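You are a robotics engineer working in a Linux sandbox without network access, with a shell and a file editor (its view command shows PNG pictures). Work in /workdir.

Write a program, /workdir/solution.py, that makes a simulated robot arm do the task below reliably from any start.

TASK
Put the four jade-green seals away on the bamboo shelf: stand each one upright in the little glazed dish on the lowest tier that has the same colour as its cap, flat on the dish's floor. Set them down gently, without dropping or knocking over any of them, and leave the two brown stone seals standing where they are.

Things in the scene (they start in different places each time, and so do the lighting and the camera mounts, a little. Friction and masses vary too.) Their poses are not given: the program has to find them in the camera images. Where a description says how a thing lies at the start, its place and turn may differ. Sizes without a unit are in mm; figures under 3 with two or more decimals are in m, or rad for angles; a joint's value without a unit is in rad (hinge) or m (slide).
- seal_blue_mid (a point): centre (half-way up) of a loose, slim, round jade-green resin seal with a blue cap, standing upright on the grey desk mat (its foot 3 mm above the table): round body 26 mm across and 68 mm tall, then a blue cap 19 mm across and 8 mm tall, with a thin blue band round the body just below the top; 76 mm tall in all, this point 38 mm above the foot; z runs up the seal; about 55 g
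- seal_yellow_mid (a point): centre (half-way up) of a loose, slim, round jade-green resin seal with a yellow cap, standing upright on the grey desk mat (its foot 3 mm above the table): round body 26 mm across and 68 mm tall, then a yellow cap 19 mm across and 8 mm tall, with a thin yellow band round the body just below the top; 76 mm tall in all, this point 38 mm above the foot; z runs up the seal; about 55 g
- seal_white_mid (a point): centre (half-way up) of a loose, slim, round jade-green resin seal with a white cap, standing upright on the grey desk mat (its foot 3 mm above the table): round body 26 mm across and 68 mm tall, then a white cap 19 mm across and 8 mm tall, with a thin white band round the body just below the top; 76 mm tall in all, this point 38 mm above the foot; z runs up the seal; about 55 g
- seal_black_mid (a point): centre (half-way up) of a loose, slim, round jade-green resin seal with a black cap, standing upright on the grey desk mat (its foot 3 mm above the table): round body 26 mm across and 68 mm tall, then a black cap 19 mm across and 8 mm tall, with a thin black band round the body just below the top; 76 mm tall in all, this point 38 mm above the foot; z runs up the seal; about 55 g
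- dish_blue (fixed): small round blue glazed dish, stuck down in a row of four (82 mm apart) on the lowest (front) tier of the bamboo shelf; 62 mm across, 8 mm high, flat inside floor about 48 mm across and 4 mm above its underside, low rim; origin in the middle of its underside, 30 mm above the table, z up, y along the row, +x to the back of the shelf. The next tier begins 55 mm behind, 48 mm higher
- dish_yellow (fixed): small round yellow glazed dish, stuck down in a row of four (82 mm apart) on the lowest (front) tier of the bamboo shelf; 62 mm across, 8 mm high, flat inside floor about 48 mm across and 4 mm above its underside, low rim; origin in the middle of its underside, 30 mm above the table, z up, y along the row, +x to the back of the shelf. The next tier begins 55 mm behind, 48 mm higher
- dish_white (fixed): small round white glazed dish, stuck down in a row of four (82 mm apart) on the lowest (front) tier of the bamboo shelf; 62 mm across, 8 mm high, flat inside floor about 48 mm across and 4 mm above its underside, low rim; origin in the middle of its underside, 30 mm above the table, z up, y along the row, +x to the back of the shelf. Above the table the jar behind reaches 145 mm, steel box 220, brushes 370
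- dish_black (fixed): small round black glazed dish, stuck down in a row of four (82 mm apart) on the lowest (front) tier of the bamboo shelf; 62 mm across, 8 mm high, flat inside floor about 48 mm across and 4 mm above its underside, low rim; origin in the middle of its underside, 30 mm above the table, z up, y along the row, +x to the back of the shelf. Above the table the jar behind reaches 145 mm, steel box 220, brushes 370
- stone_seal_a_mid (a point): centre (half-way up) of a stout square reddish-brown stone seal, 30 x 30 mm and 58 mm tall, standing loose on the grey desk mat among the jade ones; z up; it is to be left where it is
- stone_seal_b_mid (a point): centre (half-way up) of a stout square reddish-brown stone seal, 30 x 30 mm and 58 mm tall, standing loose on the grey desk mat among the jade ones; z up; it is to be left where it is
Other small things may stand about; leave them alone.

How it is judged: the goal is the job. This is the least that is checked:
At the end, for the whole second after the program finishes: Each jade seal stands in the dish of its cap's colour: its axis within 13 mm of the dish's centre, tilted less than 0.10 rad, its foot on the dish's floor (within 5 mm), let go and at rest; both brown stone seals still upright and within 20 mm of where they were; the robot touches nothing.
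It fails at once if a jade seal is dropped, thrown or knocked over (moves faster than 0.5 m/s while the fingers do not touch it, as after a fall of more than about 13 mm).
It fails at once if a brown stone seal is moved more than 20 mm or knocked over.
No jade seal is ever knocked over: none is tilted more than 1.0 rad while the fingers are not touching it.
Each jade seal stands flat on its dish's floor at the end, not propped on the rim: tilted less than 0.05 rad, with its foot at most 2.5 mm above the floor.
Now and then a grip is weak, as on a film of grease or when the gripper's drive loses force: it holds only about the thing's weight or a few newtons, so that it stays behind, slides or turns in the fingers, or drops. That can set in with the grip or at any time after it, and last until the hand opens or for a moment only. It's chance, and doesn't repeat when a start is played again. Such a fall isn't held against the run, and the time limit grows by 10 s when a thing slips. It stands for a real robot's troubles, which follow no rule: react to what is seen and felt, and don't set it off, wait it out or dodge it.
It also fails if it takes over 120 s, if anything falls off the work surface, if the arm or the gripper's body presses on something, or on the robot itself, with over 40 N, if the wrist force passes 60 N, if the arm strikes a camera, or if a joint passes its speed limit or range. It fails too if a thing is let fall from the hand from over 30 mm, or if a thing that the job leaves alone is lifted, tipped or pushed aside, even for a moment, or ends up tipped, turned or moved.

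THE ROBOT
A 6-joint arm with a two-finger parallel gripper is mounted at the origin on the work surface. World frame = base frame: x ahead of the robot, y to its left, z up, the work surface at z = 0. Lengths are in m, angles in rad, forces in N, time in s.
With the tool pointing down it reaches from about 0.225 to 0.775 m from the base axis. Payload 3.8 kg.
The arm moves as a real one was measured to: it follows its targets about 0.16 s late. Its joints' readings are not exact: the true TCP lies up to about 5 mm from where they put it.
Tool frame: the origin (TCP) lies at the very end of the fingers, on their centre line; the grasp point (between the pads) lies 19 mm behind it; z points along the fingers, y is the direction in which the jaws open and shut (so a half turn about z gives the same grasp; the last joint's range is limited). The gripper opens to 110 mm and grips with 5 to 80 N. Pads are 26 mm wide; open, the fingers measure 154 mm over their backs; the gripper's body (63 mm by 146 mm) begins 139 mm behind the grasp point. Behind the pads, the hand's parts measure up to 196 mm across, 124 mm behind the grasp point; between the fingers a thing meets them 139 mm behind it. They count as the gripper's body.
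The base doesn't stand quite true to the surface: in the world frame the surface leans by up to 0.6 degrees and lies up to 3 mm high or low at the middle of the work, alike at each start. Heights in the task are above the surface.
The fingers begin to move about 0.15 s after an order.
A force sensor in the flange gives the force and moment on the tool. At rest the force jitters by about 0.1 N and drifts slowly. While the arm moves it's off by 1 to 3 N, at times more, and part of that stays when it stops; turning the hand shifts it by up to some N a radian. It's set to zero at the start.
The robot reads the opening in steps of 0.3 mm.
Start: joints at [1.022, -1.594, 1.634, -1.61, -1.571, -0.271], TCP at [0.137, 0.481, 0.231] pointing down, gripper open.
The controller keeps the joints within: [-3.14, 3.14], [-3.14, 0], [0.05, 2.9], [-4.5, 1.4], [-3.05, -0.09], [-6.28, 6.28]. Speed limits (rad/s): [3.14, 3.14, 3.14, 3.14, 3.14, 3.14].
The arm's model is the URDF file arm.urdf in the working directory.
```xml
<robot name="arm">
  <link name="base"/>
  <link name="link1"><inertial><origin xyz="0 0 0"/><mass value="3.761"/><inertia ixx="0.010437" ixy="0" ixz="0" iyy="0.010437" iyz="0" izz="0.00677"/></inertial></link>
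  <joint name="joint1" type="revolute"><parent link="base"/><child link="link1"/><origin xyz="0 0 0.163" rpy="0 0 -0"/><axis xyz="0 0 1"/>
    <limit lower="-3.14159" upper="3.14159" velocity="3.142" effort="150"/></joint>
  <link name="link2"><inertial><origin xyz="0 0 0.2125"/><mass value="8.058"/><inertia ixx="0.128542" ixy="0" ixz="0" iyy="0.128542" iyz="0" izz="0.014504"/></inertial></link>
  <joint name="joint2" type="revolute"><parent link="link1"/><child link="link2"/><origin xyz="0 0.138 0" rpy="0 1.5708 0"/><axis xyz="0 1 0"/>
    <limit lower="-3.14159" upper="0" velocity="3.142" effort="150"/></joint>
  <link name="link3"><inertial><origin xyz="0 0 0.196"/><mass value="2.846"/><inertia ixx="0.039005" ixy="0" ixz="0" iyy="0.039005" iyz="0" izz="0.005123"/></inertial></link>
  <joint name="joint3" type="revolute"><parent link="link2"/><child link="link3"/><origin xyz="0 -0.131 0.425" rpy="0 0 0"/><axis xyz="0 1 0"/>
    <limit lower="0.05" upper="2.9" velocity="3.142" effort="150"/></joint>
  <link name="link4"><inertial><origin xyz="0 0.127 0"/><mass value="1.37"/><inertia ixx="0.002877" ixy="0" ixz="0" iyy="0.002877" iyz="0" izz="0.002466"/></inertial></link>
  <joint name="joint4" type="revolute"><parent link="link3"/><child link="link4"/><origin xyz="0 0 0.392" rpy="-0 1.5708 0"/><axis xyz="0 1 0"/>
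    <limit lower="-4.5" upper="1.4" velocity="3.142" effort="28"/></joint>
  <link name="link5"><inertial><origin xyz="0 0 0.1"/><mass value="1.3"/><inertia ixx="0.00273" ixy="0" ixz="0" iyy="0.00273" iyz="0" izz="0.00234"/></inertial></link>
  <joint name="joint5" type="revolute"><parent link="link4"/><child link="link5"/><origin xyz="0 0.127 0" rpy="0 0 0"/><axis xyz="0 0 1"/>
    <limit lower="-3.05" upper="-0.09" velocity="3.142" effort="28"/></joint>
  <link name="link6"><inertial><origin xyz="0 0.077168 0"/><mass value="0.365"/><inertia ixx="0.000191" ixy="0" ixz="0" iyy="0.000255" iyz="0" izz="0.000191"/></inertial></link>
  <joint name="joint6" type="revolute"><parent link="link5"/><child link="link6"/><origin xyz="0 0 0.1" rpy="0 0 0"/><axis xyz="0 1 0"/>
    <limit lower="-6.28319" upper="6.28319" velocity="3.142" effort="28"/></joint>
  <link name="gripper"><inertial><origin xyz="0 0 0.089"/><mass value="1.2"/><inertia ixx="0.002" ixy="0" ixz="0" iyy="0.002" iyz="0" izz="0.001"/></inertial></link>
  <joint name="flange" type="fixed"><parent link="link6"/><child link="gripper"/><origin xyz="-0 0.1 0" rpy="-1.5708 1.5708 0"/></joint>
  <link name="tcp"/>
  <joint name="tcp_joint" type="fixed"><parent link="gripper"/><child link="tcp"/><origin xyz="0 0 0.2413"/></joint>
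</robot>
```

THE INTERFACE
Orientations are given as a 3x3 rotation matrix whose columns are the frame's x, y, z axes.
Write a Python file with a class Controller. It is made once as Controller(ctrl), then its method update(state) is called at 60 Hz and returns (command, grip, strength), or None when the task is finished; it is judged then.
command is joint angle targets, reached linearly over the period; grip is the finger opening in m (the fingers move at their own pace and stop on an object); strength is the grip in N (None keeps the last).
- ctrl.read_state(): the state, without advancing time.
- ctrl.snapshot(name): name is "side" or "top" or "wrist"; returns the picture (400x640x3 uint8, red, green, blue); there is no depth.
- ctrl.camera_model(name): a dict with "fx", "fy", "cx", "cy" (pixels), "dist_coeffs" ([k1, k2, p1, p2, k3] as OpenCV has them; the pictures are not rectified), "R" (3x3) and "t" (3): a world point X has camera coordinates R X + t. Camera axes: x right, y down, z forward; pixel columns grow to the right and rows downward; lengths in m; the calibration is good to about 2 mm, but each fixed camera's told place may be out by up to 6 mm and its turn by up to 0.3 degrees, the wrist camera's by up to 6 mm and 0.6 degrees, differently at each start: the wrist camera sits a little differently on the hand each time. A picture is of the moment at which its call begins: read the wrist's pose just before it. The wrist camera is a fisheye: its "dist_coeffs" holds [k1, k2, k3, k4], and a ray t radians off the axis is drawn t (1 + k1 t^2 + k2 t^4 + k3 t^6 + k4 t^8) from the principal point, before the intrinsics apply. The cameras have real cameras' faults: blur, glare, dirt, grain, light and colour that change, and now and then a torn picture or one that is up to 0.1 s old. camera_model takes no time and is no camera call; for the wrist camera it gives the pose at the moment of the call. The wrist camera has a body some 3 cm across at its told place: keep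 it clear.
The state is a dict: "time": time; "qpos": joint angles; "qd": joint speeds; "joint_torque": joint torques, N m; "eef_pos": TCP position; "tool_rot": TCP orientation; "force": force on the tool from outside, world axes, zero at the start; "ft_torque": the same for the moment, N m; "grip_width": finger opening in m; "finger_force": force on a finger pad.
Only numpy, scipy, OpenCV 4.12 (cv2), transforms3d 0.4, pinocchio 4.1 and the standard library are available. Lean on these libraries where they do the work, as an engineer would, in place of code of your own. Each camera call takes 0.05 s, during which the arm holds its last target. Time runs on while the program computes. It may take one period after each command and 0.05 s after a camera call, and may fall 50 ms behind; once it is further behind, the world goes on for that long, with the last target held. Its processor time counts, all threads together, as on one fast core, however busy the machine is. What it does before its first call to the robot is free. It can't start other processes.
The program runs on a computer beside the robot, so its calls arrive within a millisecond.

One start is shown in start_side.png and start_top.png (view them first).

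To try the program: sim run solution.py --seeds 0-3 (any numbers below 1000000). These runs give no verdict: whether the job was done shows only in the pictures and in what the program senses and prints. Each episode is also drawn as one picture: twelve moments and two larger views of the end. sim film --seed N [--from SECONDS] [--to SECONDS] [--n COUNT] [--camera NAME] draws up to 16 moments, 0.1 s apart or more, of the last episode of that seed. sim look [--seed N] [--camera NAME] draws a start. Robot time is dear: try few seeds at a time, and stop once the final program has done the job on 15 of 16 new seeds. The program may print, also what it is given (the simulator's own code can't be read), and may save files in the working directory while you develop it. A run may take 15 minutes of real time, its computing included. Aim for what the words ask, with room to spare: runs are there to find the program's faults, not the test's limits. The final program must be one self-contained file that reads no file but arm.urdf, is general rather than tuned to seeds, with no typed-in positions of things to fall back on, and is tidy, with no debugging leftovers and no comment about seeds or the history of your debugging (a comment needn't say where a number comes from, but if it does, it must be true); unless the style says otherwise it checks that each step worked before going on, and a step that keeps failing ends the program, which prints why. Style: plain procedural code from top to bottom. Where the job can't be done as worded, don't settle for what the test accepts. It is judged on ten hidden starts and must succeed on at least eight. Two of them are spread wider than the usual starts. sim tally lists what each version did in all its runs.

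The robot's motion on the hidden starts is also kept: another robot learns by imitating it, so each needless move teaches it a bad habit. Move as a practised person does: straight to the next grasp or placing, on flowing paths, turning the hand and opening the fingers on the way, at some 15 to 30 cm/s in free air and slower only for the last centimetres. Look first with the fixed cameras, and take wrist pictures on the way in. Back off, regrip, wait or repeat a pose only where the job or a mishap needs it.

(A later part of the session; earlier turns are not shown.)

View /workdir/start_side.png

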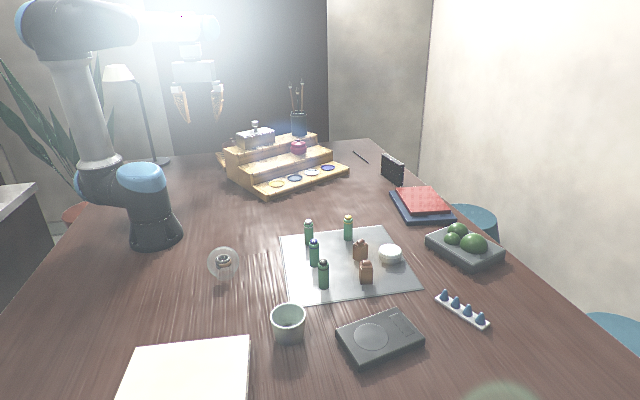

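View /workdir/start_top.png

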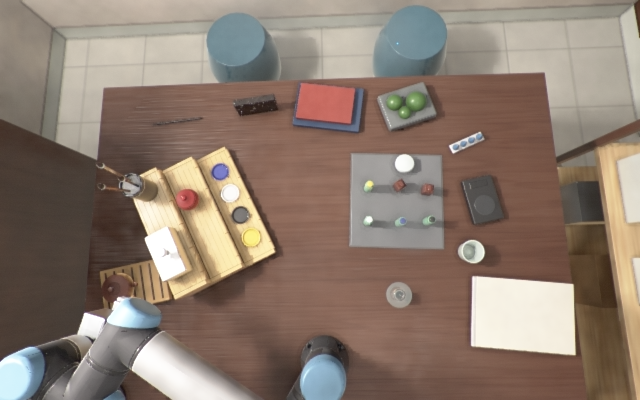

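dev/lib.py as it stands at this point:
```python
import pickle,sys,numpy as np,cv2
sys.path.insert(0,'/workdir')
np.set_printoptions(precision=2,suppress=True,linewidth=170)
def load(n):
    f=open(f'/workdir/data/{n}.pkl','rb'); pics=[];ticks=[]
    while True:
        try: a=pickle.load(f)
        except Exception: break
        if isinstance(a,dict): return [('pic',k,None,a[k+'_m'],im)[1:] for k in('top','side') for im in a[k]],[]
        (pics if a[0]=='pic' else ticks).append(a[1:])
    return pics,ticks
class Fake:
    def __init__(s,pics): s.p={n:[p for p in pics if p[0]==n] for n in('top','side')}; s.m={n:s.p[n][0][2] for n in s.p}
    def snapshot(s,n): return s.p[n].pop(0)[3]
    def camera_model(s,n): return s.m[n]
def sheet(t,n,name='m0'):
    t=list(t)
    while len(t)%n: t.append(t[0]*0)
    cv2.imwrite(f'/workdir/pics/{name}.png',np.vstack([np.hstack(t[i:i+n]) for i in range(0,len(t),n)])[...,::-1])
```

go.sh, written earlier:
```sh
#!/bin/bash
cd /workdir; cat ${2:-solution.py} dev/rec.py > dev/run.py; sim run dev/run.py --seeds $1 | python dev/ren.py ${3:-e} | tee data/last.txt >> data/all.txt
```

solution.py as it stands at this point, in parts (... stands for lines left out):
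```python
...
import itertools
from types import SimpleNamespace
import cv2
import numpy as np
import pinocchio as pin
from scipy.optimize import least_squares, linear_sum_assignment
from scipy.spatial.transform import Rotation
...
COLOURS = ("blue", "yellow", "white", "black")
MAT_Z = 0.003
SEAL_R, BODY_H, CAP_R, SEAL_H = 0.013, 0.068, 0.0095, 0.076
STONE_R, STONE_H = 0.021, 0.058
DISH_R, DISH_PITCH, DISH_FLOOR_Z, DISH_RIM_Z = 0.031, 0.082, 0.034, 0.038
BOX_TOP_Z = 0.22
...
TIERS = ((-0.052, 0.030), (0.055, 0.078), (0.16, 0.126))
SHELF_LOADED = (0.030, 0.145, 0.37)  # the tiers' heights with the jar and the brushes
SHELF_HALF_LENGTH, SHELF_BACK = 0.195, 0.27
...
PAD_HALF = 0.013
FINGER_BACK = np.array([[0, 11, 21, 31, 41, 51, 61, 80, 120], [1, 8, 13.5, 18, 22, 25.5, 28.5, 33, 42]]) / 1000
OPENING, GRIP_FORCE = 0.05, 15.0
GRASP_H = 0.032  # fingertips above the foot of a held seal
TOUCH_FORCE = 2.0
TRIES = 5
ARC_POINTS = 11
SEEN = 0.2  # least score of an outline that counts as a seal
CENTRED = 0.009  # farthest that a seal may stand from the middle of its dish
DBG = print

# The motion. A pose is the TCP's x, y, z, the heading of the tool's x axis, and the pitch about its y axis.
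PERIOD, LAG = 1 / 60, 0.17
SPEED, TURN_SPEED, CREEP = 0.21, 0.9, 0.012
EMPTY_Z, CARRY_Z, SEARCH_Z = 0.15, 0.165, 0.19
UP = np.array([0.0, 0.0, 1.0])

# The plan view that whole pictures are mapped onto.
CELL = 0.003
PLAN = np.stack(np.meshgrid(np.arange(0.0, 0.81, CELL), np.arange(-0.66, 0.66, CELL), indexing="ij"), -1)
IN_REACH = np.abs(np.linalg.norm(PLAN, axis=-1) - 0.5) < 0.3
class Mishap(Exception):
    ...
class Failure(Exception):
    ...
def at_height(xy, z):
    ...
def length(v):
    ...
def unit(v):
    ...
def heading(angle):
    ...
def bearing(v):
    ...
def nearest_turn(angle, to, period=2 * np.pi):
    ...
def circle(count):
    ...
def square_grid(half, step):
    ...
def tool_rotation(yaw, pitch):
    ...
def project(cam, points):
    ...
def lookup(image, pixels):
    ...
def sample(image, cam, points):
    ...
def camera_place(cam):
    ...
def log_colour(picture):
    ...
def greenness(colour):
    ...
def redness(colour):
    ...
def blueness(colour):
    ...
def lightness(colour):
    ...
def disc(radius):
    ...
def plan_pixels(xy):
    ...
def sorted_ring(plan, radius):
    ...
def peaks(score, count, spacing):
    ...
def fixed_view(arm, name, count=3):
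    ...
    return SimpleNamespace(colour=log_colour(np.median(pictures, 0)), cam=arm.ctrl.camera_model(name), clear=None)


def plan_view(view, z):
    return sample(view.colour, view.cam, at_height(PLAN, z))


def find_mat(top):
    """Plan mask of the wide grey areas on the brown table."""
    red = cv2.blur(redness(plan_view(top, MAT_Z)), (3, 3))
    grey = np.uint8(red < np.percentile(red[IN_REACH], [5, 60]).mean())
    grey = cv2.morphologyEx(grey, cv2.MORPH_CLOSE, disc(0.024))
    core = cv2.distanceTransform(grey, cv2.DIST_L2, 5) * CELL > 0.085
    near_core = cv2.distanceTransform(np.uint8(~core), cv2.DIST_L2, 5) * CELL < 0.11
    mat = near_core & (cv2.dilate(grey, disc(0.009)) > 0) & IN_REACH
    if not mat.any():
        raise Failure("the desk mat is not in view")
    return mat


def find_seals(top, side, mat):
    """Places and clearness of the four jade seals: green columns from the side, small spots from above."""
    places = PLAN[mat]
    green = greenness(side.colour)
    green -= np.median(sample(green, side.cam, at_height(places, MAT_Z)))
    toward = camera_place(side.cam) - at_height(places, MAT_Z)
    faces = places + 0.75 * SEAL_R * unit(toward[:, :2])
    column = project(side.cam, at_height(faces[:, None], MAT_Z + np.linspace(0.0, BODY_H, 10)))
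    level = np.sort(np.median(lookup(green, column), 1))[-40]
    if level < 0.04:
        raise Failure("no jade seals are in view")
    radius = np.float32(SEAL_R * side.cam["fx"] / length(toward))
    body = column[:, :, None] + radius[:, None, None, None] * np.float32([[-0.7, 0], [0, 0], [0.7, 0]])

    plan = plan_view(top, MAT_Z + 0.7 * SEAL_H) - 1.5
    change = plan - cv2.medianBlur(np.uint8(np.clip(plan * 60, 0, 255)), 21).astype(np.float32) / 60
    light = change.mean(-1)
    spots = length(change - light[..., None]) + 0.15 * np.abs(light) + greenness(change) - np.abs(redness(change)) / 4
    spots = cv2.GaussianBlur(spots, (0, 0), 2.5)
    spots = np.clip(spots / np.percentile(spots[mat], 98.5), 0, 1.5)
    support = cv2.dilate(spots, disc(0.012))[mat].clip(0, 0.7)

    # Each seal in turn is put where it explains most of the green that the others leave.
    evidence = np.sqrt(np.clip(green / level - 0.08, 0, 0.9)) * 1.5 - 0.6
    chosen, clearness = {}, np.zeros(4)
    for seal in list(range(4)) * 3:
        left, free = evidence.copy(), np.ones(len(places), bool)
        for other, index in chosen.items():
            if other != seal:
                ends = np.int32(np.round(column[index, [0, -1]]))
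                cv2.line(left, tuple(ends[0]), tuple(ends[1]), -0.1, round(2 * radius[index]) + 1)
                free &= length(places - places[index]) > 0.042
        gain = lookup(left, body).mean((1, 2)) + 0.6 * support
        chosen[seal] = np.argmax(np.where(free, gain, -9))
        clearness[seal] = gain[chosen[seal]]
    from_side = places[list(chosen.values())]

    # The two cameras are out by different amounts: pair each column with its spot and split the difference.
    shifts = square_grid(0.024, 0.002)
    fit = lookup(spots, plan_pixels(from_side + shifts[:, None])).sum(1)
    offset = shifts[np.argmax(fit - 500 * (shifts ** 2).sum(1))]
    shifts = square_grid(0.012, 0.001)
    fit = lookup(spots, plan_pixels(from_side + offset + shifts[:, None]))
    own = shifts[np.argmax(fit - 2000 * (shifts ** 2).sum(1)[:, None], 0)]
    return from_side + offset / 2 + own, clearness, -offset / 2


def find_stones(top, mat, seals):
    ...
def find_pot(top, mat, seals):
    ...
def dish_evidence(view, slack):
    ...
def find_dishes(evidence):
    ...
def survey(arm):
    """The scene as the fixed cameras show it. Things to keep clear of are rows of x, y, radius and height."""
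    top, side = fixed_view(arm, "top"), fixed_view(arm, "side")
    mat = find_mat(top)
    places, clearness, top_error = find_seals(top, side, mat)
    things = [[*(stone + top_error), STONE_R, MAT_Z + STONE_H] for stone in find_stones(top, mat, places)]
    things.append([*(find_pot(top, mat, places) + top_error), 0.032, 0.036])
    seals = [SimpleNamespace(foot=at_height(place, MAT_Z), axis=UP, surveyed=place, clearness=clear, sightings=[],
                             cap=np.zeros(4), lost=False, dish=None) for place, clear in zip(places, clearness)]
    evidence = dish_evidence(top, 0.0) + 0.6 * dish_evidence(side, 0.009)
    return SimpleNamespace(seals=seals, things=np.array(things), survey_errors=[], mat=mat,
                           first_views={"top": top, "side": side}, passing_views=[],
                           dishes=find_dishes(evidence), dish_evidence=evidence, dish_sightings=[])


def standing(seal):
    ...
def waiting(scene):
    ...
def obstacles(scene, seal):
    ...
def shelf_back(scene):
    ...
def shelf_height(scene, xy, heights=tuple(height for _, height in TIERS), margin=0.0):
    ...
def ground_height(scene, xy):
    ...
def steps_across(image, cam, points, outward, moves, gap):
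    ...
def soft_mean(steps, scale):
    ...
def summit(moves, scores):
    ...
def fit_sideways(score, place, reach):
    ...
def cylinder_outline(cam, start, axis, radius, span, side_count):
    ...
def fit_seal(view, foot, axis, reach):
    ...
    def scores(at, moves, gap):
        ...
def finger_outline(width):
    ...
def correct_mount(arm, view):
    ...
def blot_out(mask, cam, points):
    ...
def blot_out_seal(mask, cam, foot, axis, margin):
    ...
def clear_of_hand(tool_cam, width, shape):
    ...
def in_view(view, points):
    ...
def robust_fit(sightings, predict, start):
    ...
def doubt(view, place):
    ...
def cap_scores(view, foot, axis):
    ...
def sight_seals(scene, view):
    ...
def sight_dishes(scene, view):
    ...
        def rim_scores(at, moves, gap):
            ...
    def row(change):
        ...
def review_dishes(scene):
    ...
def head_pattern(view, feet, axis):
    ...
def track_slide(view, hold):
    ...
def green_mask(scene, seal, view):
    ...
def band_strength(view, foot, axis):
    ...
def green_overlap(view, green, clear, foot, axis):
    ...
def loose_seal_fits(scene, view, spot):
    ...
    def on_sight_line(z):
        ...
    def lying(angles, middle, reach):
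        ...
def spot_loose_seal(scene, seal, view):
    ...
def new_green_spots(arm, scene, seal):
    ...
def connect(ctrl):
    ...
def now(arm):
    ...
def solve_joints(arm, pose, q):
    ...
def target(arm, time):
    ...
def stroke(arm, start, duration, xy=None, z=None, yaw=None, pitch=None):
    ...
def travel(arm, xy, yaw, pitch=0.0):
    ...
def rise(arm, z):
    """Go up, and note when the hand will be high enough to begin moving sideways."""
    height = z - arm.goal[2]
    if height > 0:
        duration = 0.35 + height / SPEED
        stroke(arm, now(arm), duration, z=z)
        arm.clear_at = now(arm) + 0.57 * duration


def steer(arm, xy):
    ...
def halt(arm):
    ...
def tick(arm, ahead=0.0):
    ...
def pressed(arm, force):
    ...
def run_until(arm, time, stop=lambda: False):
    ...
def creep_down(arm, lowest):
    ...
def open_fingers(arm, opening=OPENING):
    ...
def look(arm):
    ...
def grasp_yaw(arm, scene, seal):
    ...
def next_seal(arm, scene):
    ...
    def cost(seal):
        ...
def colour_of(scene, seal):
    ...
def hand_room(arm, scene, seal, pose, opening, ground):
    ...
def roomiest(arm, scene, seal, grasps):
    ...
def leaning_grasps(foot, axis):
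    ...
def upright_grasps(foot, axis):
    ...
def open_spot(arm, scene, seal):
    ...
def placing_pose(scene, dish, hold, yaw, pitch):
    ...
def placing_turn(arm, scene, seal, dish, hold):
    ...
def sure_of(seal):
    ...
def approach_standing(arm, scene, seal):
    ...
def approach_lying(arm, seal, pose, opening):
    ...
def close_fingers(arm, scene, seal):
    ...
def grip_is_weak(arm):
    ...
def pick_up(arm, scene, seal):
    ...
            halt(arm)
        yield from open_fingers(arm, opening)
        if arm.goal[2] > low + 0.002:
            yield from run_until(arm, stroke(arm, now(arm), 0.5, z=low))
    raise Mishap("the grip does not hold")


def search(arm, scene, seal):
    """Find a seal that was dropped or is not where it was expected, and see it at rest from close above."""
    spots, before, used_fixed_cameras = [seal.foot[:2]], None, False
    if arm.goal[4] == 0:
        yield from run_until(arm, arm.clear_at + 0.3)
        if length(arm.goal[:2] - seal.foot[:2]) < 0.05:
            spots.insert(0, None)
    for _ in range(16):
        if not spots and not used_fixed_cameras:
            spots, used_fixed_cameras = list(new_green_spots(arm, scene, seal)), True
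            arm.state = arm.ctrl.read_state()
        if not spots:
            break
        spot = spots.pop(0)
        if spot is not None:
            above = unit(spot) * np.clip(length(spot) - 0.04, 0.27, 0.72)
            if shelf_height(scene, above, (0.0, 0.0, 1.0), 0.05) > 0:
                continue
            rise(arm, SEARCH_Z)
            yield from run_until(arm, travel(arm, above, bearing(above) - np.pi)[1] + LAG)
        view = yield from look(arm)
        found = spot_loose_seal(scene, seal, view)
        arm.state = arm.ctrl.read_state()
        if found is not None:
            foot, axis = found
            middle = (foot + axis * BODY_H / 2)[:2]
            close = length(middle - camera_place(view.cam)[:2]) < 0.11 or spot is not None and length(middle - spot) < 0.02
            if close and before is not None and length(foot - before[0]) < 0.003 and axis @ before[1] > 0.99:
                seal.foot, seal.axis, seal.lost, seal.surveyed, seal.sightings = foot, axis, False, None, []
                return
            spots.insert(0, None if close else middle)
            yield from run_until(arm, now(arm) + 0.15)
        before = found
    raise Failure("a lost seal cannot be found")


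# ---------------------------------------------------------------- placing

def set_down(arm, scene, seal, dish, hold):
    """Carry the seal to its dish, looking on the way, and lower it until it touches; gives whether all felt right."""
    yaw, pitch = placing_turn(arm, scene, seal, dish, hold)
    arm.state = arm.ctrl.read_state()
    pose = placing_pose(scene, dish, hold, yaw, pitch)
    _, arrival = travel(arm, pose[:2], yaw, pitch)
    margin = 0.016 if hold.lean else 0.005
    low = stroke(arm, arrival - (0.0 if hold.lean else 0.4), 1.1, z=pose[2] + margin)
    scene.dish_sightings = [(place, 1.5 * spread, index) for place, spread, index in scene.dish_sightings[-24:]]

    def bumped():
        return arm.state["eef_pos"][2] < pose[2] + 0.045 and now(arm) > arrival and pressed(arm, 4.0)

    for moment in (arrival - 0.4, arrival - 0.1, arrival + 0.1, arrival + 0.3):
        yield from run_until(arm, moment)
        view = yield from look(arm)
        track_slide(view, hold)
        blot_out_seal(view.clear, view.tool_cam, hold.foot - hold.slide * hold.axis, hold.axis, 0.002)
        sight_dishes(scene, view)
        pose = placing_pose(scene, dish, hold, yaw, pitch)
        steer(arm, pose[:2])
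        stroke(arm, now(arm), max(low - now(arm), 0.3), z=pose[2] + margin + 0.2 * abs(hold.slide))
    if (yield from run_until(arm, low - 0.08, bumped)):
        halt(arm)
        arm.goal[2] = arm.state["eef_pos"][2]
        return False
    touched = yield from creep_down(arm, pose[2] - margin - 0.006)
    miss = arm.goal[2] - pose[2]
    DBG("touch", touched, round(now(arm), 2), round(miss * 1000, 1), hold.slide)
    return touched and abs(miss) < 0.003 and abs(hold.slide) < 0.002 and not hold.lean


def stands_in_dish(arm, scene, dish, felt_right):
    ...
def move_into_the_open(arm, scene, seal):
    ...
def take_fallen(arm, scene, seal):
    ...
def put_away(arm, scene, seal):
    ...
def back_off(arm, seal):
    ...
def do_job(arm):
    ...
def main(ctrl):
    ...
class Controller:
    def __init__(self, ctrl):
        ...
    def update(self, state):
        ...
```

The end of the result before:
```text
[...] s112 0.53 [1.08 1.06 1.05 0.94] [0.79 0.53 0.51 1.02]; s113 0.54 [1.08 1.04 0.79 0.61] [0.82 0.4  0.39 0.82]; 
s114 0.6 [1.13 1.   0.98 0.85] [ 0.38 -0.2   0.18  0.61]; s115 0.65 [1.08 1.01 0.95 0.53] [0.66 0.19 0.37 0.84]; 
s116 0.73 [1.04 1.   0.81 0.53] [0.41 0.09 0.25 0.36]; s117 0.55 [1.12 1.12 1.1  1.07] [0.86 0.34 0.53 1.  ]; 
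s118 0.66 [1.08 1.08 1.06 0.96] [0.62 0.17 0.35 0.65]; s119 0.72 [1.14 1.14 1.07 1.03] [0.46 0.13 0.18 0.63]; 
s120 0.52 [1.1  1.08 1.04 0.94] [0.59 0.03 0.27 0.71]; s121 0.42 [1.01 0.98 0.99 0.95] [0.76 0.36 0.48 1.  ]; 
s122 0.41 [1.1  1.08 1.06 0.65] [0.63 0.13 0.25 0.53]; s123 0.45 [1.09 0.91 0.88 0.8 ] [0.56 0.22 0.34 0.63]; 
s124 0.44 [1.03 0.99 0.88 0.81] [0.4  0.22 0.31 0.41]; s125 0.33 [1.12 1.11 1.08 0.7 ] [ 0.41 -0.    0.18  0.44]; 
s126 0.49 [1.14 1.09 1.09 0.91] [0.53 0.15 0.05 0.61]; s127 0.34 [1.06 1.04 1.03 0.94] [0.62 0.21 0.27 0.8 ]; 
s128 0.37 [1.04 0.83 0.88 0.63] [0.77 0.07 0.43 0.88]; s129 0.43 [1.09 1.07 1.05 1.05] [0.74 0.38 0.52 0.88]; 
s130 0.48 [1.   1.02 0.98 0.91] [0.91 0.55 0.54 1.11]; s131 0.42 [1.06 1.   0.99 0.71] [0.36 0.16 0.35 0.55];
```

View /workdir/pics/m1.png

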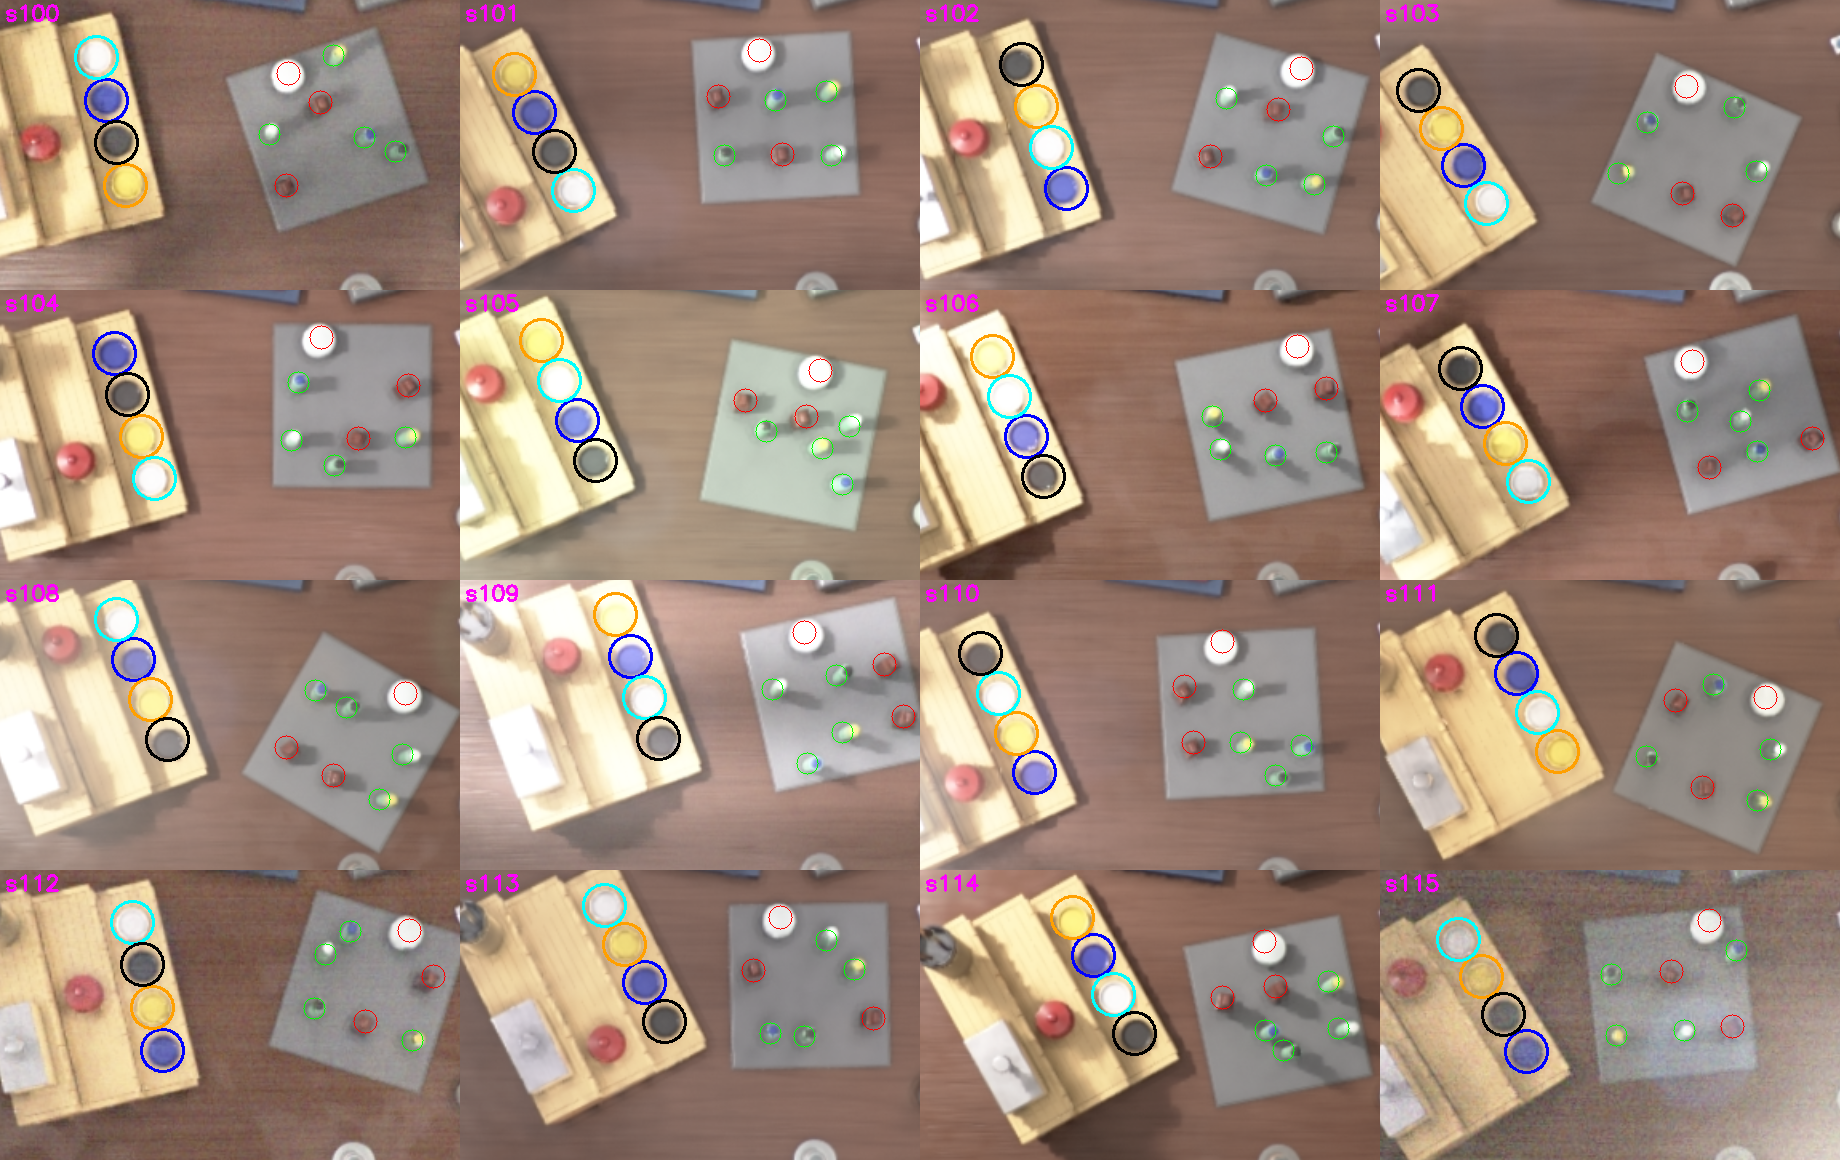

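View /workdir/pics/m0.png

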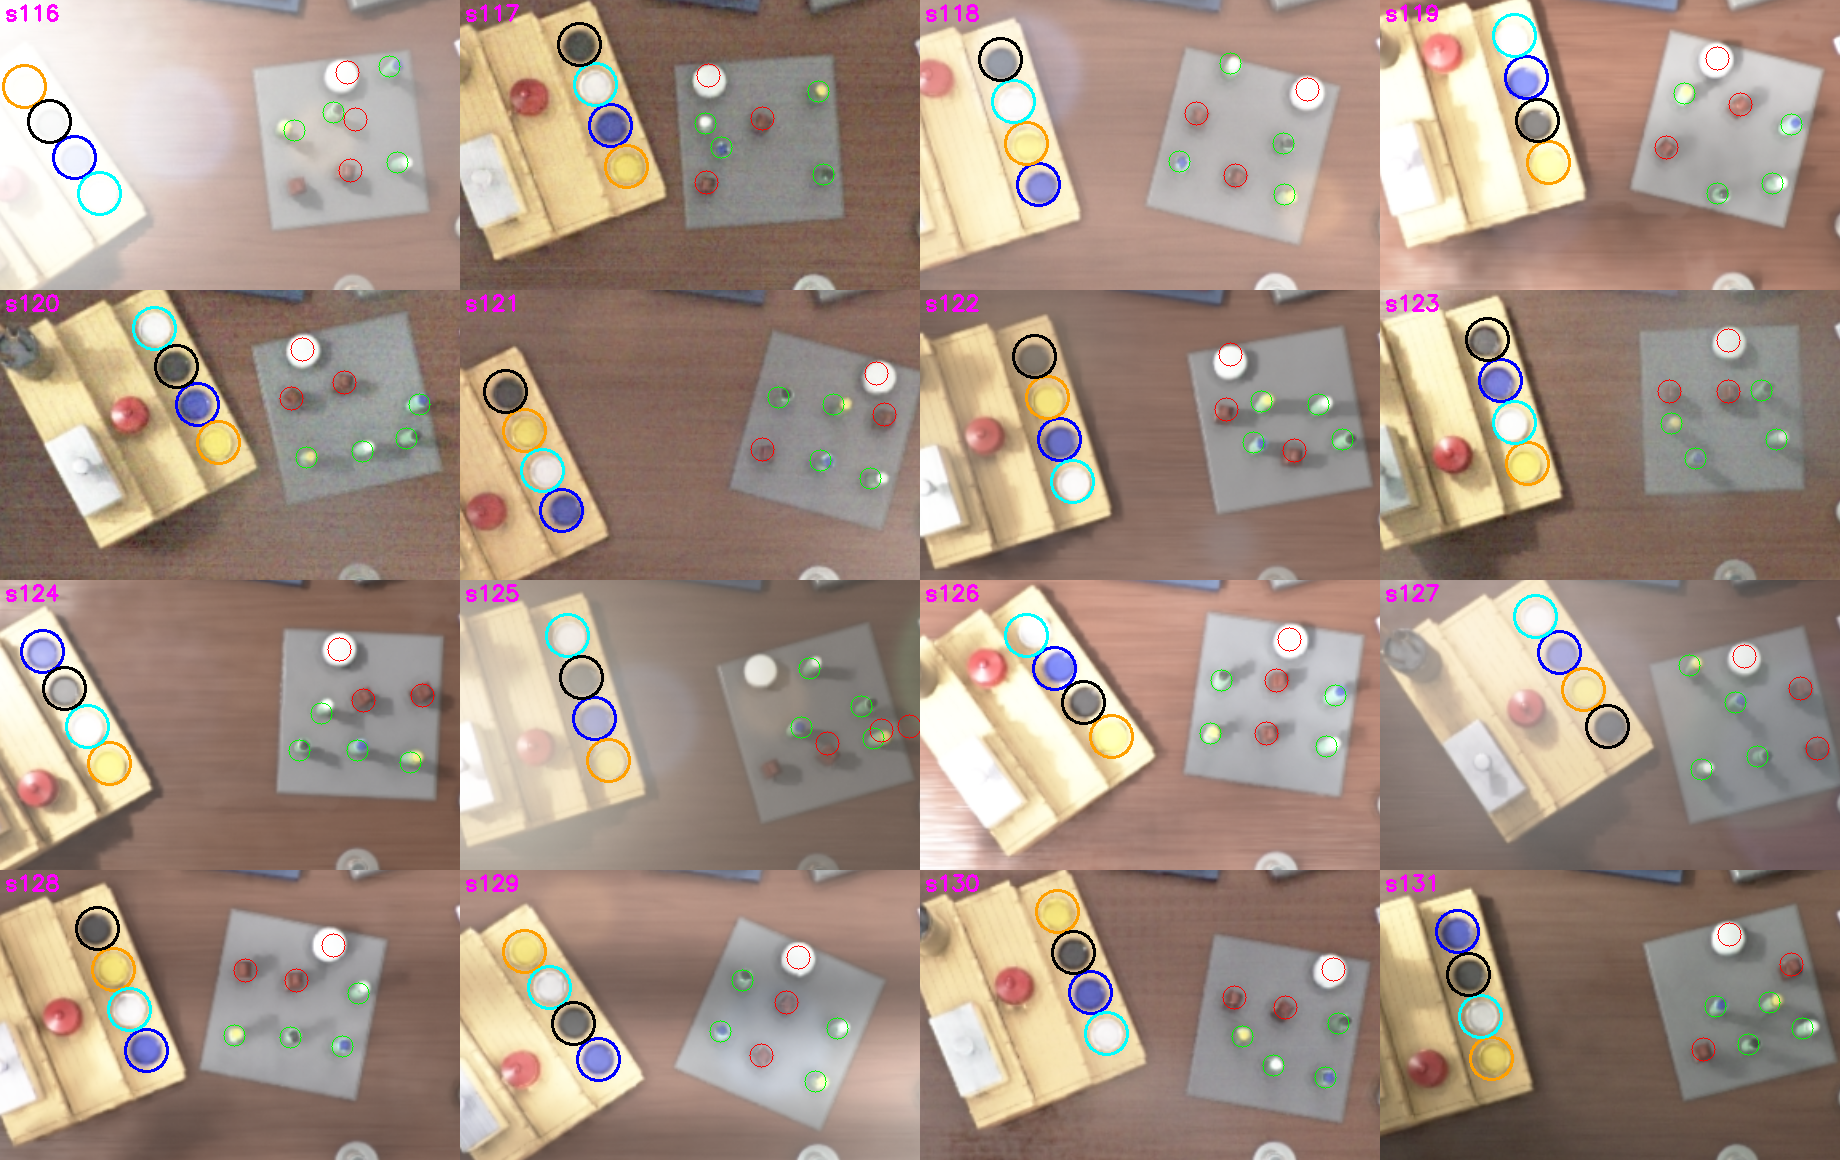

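```bash
cd /workdir; python - <<'E'
s=open('/workdir/solution.py').read()
def rep(a,b):
    global s
    assert a in s,a
    s=s.replace(a,b)
def between(a,b,new):
    global s
    i=s.index(a);j=s.index(b,i); s=s[:i]+new+s[j:]
between("def find_mat","def find_seals",'''def grey_areas(view):
    """Plan mask of the wide grey areas on the brown table."""
    red = cv2.blur(redness(plan_view(view, MAT_Z)), (3, 3))
    grey = np.uint8(red < np.percentile(red[IN_REACH], [5, 60]).mean())
    grey = cv2.morphologyEx(grey, cv2.MORPH_CLOSE, disc(0.024))
    core = cv2.distanceTransform(grey, cv2.DIST_L2, 5) * CELL > 0.085
    near_core = cv2.distanceTransform(np.uint8(~core), cv2.DIST_L2, 5) * CELL < 0.11
    return near_core & (cv2.dilate(grey, disc(0.009)) > 0) & IN_REACH


def find_mat(top, side):
    """Plan mask of the desk mat. The side view fills in what glare hides from above."""
    mat = grey_areas(top)
    if not mat.any():
        raise Failure("the desk mat is not in view")
    beside = cv2.distanceTransform(np.uint8(~mat), cv2.DIST_L2, 5) * CELL < 0.15
    return mat | (beside & (cv2.erode(np.uint8(grey_areas(side)), disc(0.021)) > 0))


''')
rep("mat = find_mat(top)","mat = find_mat(top, side)")
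rep("SPEED, TURN_SPEED, CREEP = 0.21","SPEED, TURN_SPEED, CREEP = 0.19")
rep("0.57 * duration","0.52 * duration"); rep("(0.0 if hold.lean else 0.4), 1.1","(0.0 if hold.lean else 0.5), 1.2")
between("def search(","# ---------------------------------------------------------------- placing",'''def take_stock(scene, seal, view, foot, axis):
    """Note where a lost seal was found. It may have upset others, so check its cap and the filled dishes."""
    cap = cap_scores(view, foot, axis)
    if cap.max() > 0.08 and cap[colour_of(scene, seal)] < -0.15:
        seal.cap = 20 * cap
    seal.foot, seal.axis, seal.lost, seal.surveyed, seal.sightings = foot, axis, False, None, []
    for other in scene.seals:
        if other.dish is not None and in_view(view, other.foot + np.outer([0.0, SEAL_H], UP)).all():
            if fit_seal(view, other.foot, UP, 0.012)[1] < 0.8 * SEEN:
                other.dish, other.lost = None, True


def hover_over(arm, scene, spot):
    """Put the wrist camera above a place, staying in front of the tall things on the shelf."""
    back = shelf_back(scene)
    above = unit(spot) * np.clip(length(spot) - 0.04, 0.27, 0.72)
    above -= back * max((above - scene.dishes[0]) @ back - 0.02, 0.0)
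    rise(arm, SEARCH_Z)
    yield from run_until(arm, travel(arm, above, bearing(above) - np.pi)[1] + LAG)


def spots_to_search(arm, scene, seal):
    yield seal.foot[:2]
    yield from new_green_spots(arm, scene, seal)
    yield scene.things[:2, :2].mean(0)


def search(arm, scene, seal):
    """Find a seal that was dropped or is not where it was expected, and see it at rest from close above."""
    yield from run_until(arm, arm.clear_at + 0.3)
    for spot in spots_to_search(arm, scene, seal):
        arm.state, before = arm.ctrl.read_state(), None
        for _ in range(10):
            if arm.goal[4] != 0 or length(spot - arm.goal[:2] + 0.05 * heading(arm.goal[3])) > 0.09:
                yield from hover_over(arm, scene, spot)
            view = yield from look(arm)
            found = spot_loose_seal(scene, seal, view)
            arm.state = arm.ctrl.read_state()
            if found is None and before is None:
                break
            if found is not None:
                foot, axis = found
                if before is not None and length(foot - before[0]) < 0.003 and axis @ before[1] > 0.99:
                    take_stock(scene, seal, view, foot, axis)
                    return
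                spot = (foot + axis * BODY_H / 2)[:2]
            before = found
            yield from run_until(arm, now(arm) + 0.15)
    raise Failure("a lost seal cannot be found")


''')
open('/workdir/solution.py','w').write(s)
E
cat > dev/t8.py <<'E'
from lib import *
import solution as S
from solution import *
import glob,pickle
out=[]
for n in [f's{i}' for i in [*range(20),*range(100,132)]]:
    pics,_=load(n); sc=survey(SimpleNamespace(ctrl=Fake(pics)))
    im=sample(pics[0][3],pics[0][2],at_height(PLAN,0.045)); im[~sc.mat]//=2
    P=lambda p: tuple(np.int32(plan_pixels(p)))
    for s in sc.seals: cv2.circle(im,P(s.foot[:2]),8,(0,255,0),1)
    for p in sc.things[:,:2]: cv2.circle(im,P(p),8,(255,0,0),1)
    im=cv2.resize(im[::-1,::-1][20:200,190:390],None,fx=1.2,fy=1.2); cv2.putText(im,n,(5,20),0,.6,(255,0,255),2); out.append(im)
sheet(out,8)
E
python dev/t8.py; dev/go.sh 105,114,116,117,125,126; grep -v -E "^    (seal|dish|slide -?[01] |ways)" data/last.txt
```

View /workdir/pics/m0.png

```text
seed 105: ran (39.52 s, 0.33 s of it while the program computed)
  peaks (forces smoothed over 0.04 s; joint_speed as a share of its limit): {'wrist_N': 9.53, 'joint_speed': 0.27}
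  printed:
    colour black [-0.09 -0.09 -0.34  0.33] [ 0.    -0.     0.032] [ 0.0021 -0.0057  0.0044]
    touch True 9.08 0.9 0.0
    placed [-2.2 -0.4] 0.44
    9.7 s: the black seal stands in its dish
    colour yellow [-0.69  0.51 -0.22 -0.71] [ 0.    -0.     0.032] [ 0.0021 -0.0057  0.0044]
    touch True 17.95 1.2 0.0
    placed [-1.6 -0.7] 0.39
    18.6 s: the yellow seal stands in its dish
    colour white [-0.3  -0.16  0.8  -1.22] [ 0.    -0.     0.032] [ 0.0021 -0.0057  0.0044]
    touch True 27.72 1.1 0.0
    placed [-2.2 -0.2] 0.37
    28.4 s: the white seal stands in its dish
    colour blue [ 1.01 -1.05 -0.99 -1.05] [ 0.    -0.     0.032] [ 0.0021 -0.0057  0.0044]
    touch True 37.08 0.9 0.0
    placed [-4.7 -1.6] 0.37
    37.7 s: the blue seal stands in its dish
seed 114: ran (36.69 s, 0.34 s of it while the program computed)
  peaks (forces smoothed over 0.04 s; joint_speed as a share of its limit): {'wrist_N': 10.69, 'joint_speed': 0.3}
  printed:
    colour blue [ 0.55 -0.55 -0.55 -0.5 ] [ 0.    -0.     0.032] [0.0041 0.0005 0.0042]
    touch True 9.56 0.5 0.0
    placed [-3.3 -1.4] 0.48
    10.2 s: the blue seal stands in its dish
    colour black [-0.25 -0.04 -0.77  0.63] [-0.    -0.     0.032] [0.0041 0.0005 0.0042]
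    touch True 16.99 0.3 0.0
    placed [-3.3 -0.9] 0.52
    17.6 s: the black seal stands in its dish
    colour yellow [-1.22  1.22 -1.19 -1.22] [ 0.    -0.     0.032] [0.0041 0.0005 0.0042]
    touch True 25.32 0.7 0.0
    placed [-1.6 -0.4] 0.49
    26.0 s: the yellow seal stands in its dish
    colour white [-0.42 -0.12  0.92 -1.55] [-0.    -0.     0.032] [0.0041 0.0005 0.0042]
    touch True 34.26 0.3 0.0
    placed [-1.1 -0.3] 0.45
    34.9 s: the white seal stands in its dish
seed 116: ran (42.04 s, 0.38 s of it while the program computed)
  peaks (forces smoothed over 0.04 s; joint_speed as a share of its limit): {'wrist_N': 10.84, 'joint_speed': 0.25}
  printed:
    colour yellow [-0.82  0.81 -0.5  -0.82] [ 0.    -0.     0.032] [-0.0037  0.0048 -0.0032]
    touch True 9.96 1.7 0.0
    placed [-1.7 -1.3] 0.51
    10.6 s: the yellow seal stands in its dish
    colour black [-0.24 -0.14 -1.16  1.11] [ 0.    -0.     0.032] [-0.0037  0.0048 -0.0032]
    touch True 19.43 1.6 0.0
    placed [-1.4 -1.2] 0.54
    20.1 s: the black seal stands in its dish
    colour blue [ 1.3  -1.3  -1.3  -1.13] [-0.    -0.     0.032] [-0.0037  0.0048 -0.0032]
    touch True 29.74 1.5 0.0
    placed [-1.2 -1.1] 0.44
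    30.4 s: the blue seal stands in its dish
    colour white [ 0.11 -0.37  0.27 -0.75] [ 0.    -0.     0.032] [-0.0037  0.0048 -0.0032]
    slide 2 0.52 0.51
    slide 2 0.51 0.5
    touch True 39.61 1.1 0.0
    placed [-1.3 -1.2] 0.48
    40.2 s: the white seal stands in its dish
seed 117: ran (32.92 s, 0.33 s of it while the program computed)
  peaks (forces smoothed over 0.04 s; joint_speed as a share of its limit): {'wrist_N': 9.37, 'joint_speed': 0.24}
  printed:
    colour white [-0.09 -0.09  0.34 -0.53] [ 0.    -0.     0.032] [0.     0.0003 0.0052]
    touch True 8.12 0.6 0.0
    placed [-0.  -0.7] 0.38
    8.8 s: the white seal stands in its dish
    colour blue [ 0.83 -0.83 -0.83 -0.73] [-0.    -0.     0.032] [0.     0.0003 0.0052]
    touch True 14.32 0.5 0.0
    placed [-0.8 -1.3] 0.44
    14.9 s: the blue seal stands in its dish
    colour yellow [-1.06  1.06 -1.06 -1.06] [ 0.    -0.     0.032] [0.     0.0003 0.0052]
    touch True 22.1 0.7 0.0
    placed [-0.7 -0.6] 0.47
    22.7 s: the yellow seal stands in its dish
    colour black [-0.14 -0.1  -0.44  0.38] [-0.    -0.     0.032] [0.     0.0003 0.0052]
    touch True 30.48 0.9 0.0
    placed [-2.7 -0.6] 0.48
    31.1 s: the black seal stands in its dish
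seed 125: ran (40.1 s, 0.25 s of it while the program computed)
  peaks (forces smoothed over 0.04 s; joint_speed as a share of its limit): {'wrist_N': 11.2, 'joint_speed': 0.29}
  printed:
    colour blue [ 0.55 -0.55 -0.55 -0.49] [-0.    -0.     0.032] [ 0.0028 -0.0018  0.0036]
    touch True 9.47 0.9 0.0
    placed [-1.1 -1.1] 0.34
    10.1 s: the blue seal stands in its dish
    colour white [-0.48  0.17  0.29 -0.93] [-0.    -0.     0.032] [ 0.0028 -0.0018  0.0036]
    touch True 17.75 1.1 0.0
    placed [-3.5 -0.9] 0.45
    18.4 s: the white seal stands in its dish
    colour black [-0.21 -0.13 -0.82  0.77] [ 0.    -0.     0.032] [ 0.0028 -0.0018  0.0036]
    touch True 27.27 0.9 0.0
    placed [-0.8 -0.4] 0.44
    27.9 s: the black seal stands in its dish
    32.3 s: the grip is weak; gripping again
    colour yellow [-1.3   1.29 -0.88 -1.3 ] [ 0.    -0.     0.032] [ 0.0028 -0.0018  0.0036]
    touch True 37.67 0.5 0.0
    placed [-2.4 -0.8] 0.47
    38.3 s: the yellow seal stands in its dish
seed 126: ran (35.65 s, 0.37 s of it while the program computed)
  peaks (forces smoothed over 0.04 s; joint_speed as a share of its limit): {'wrist_N': 9.71, 'joint_speed': 0.28}
  printed:
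    colour yellow [-0.54  0.49 -0.22 -0.54] [ 0.    -0.     0.032] [0.0034 0.002  0.0025]
    touch True 8.25 0.4 0.0
    placed [-2.1 -0.3] 0.37
    8.9 s: the yellow seal stands in its dish
    colour black [-0.19 -0.21 -0.43  0.39] [ 0.    -0.     0.032] [0.0034 0.002  0.0025]
    touch True 14.7 0.6 0.0
    placed [-1.4 -0.4] 0.4
    15.3 s: the black seal stands in its dish
    colour blue [ 1.1  -1.1  -1.1  -0.99] [-0.    -0.     0.032] [0.0034 0.002  0.0025]
    touch True 23.63 0.7 0.0
    placed [-2.2 -0.5] 0.33
    24.3 s: the blue seal stands in its dish
    colour white [-0.25 -0.17  0.81 -1.28] [ 0.    -0.     0.032] [0.0034 0.002  0.0025]
    touch True 33.22 0.9 0.0
    placed [-2.6 -0.7] 0.35
    33.9 s: the white seal stands in its dish
seed 105 drawn, picture: /workdir/pics/film_85_105.png
seed 114 drawn, picture: /workdir/pics/film_85_114.png
seed 116 drawn, picture: /workdir/pics/film_85_116.png
seed 117 drawn, picture: /workdir/pics/film_85_117.png
seed 125 drawn, picture: /workdir/pics/film_85_125.png
seed 126 drawn, picture: /workdir/pics/film_85_126.png
6 run
```

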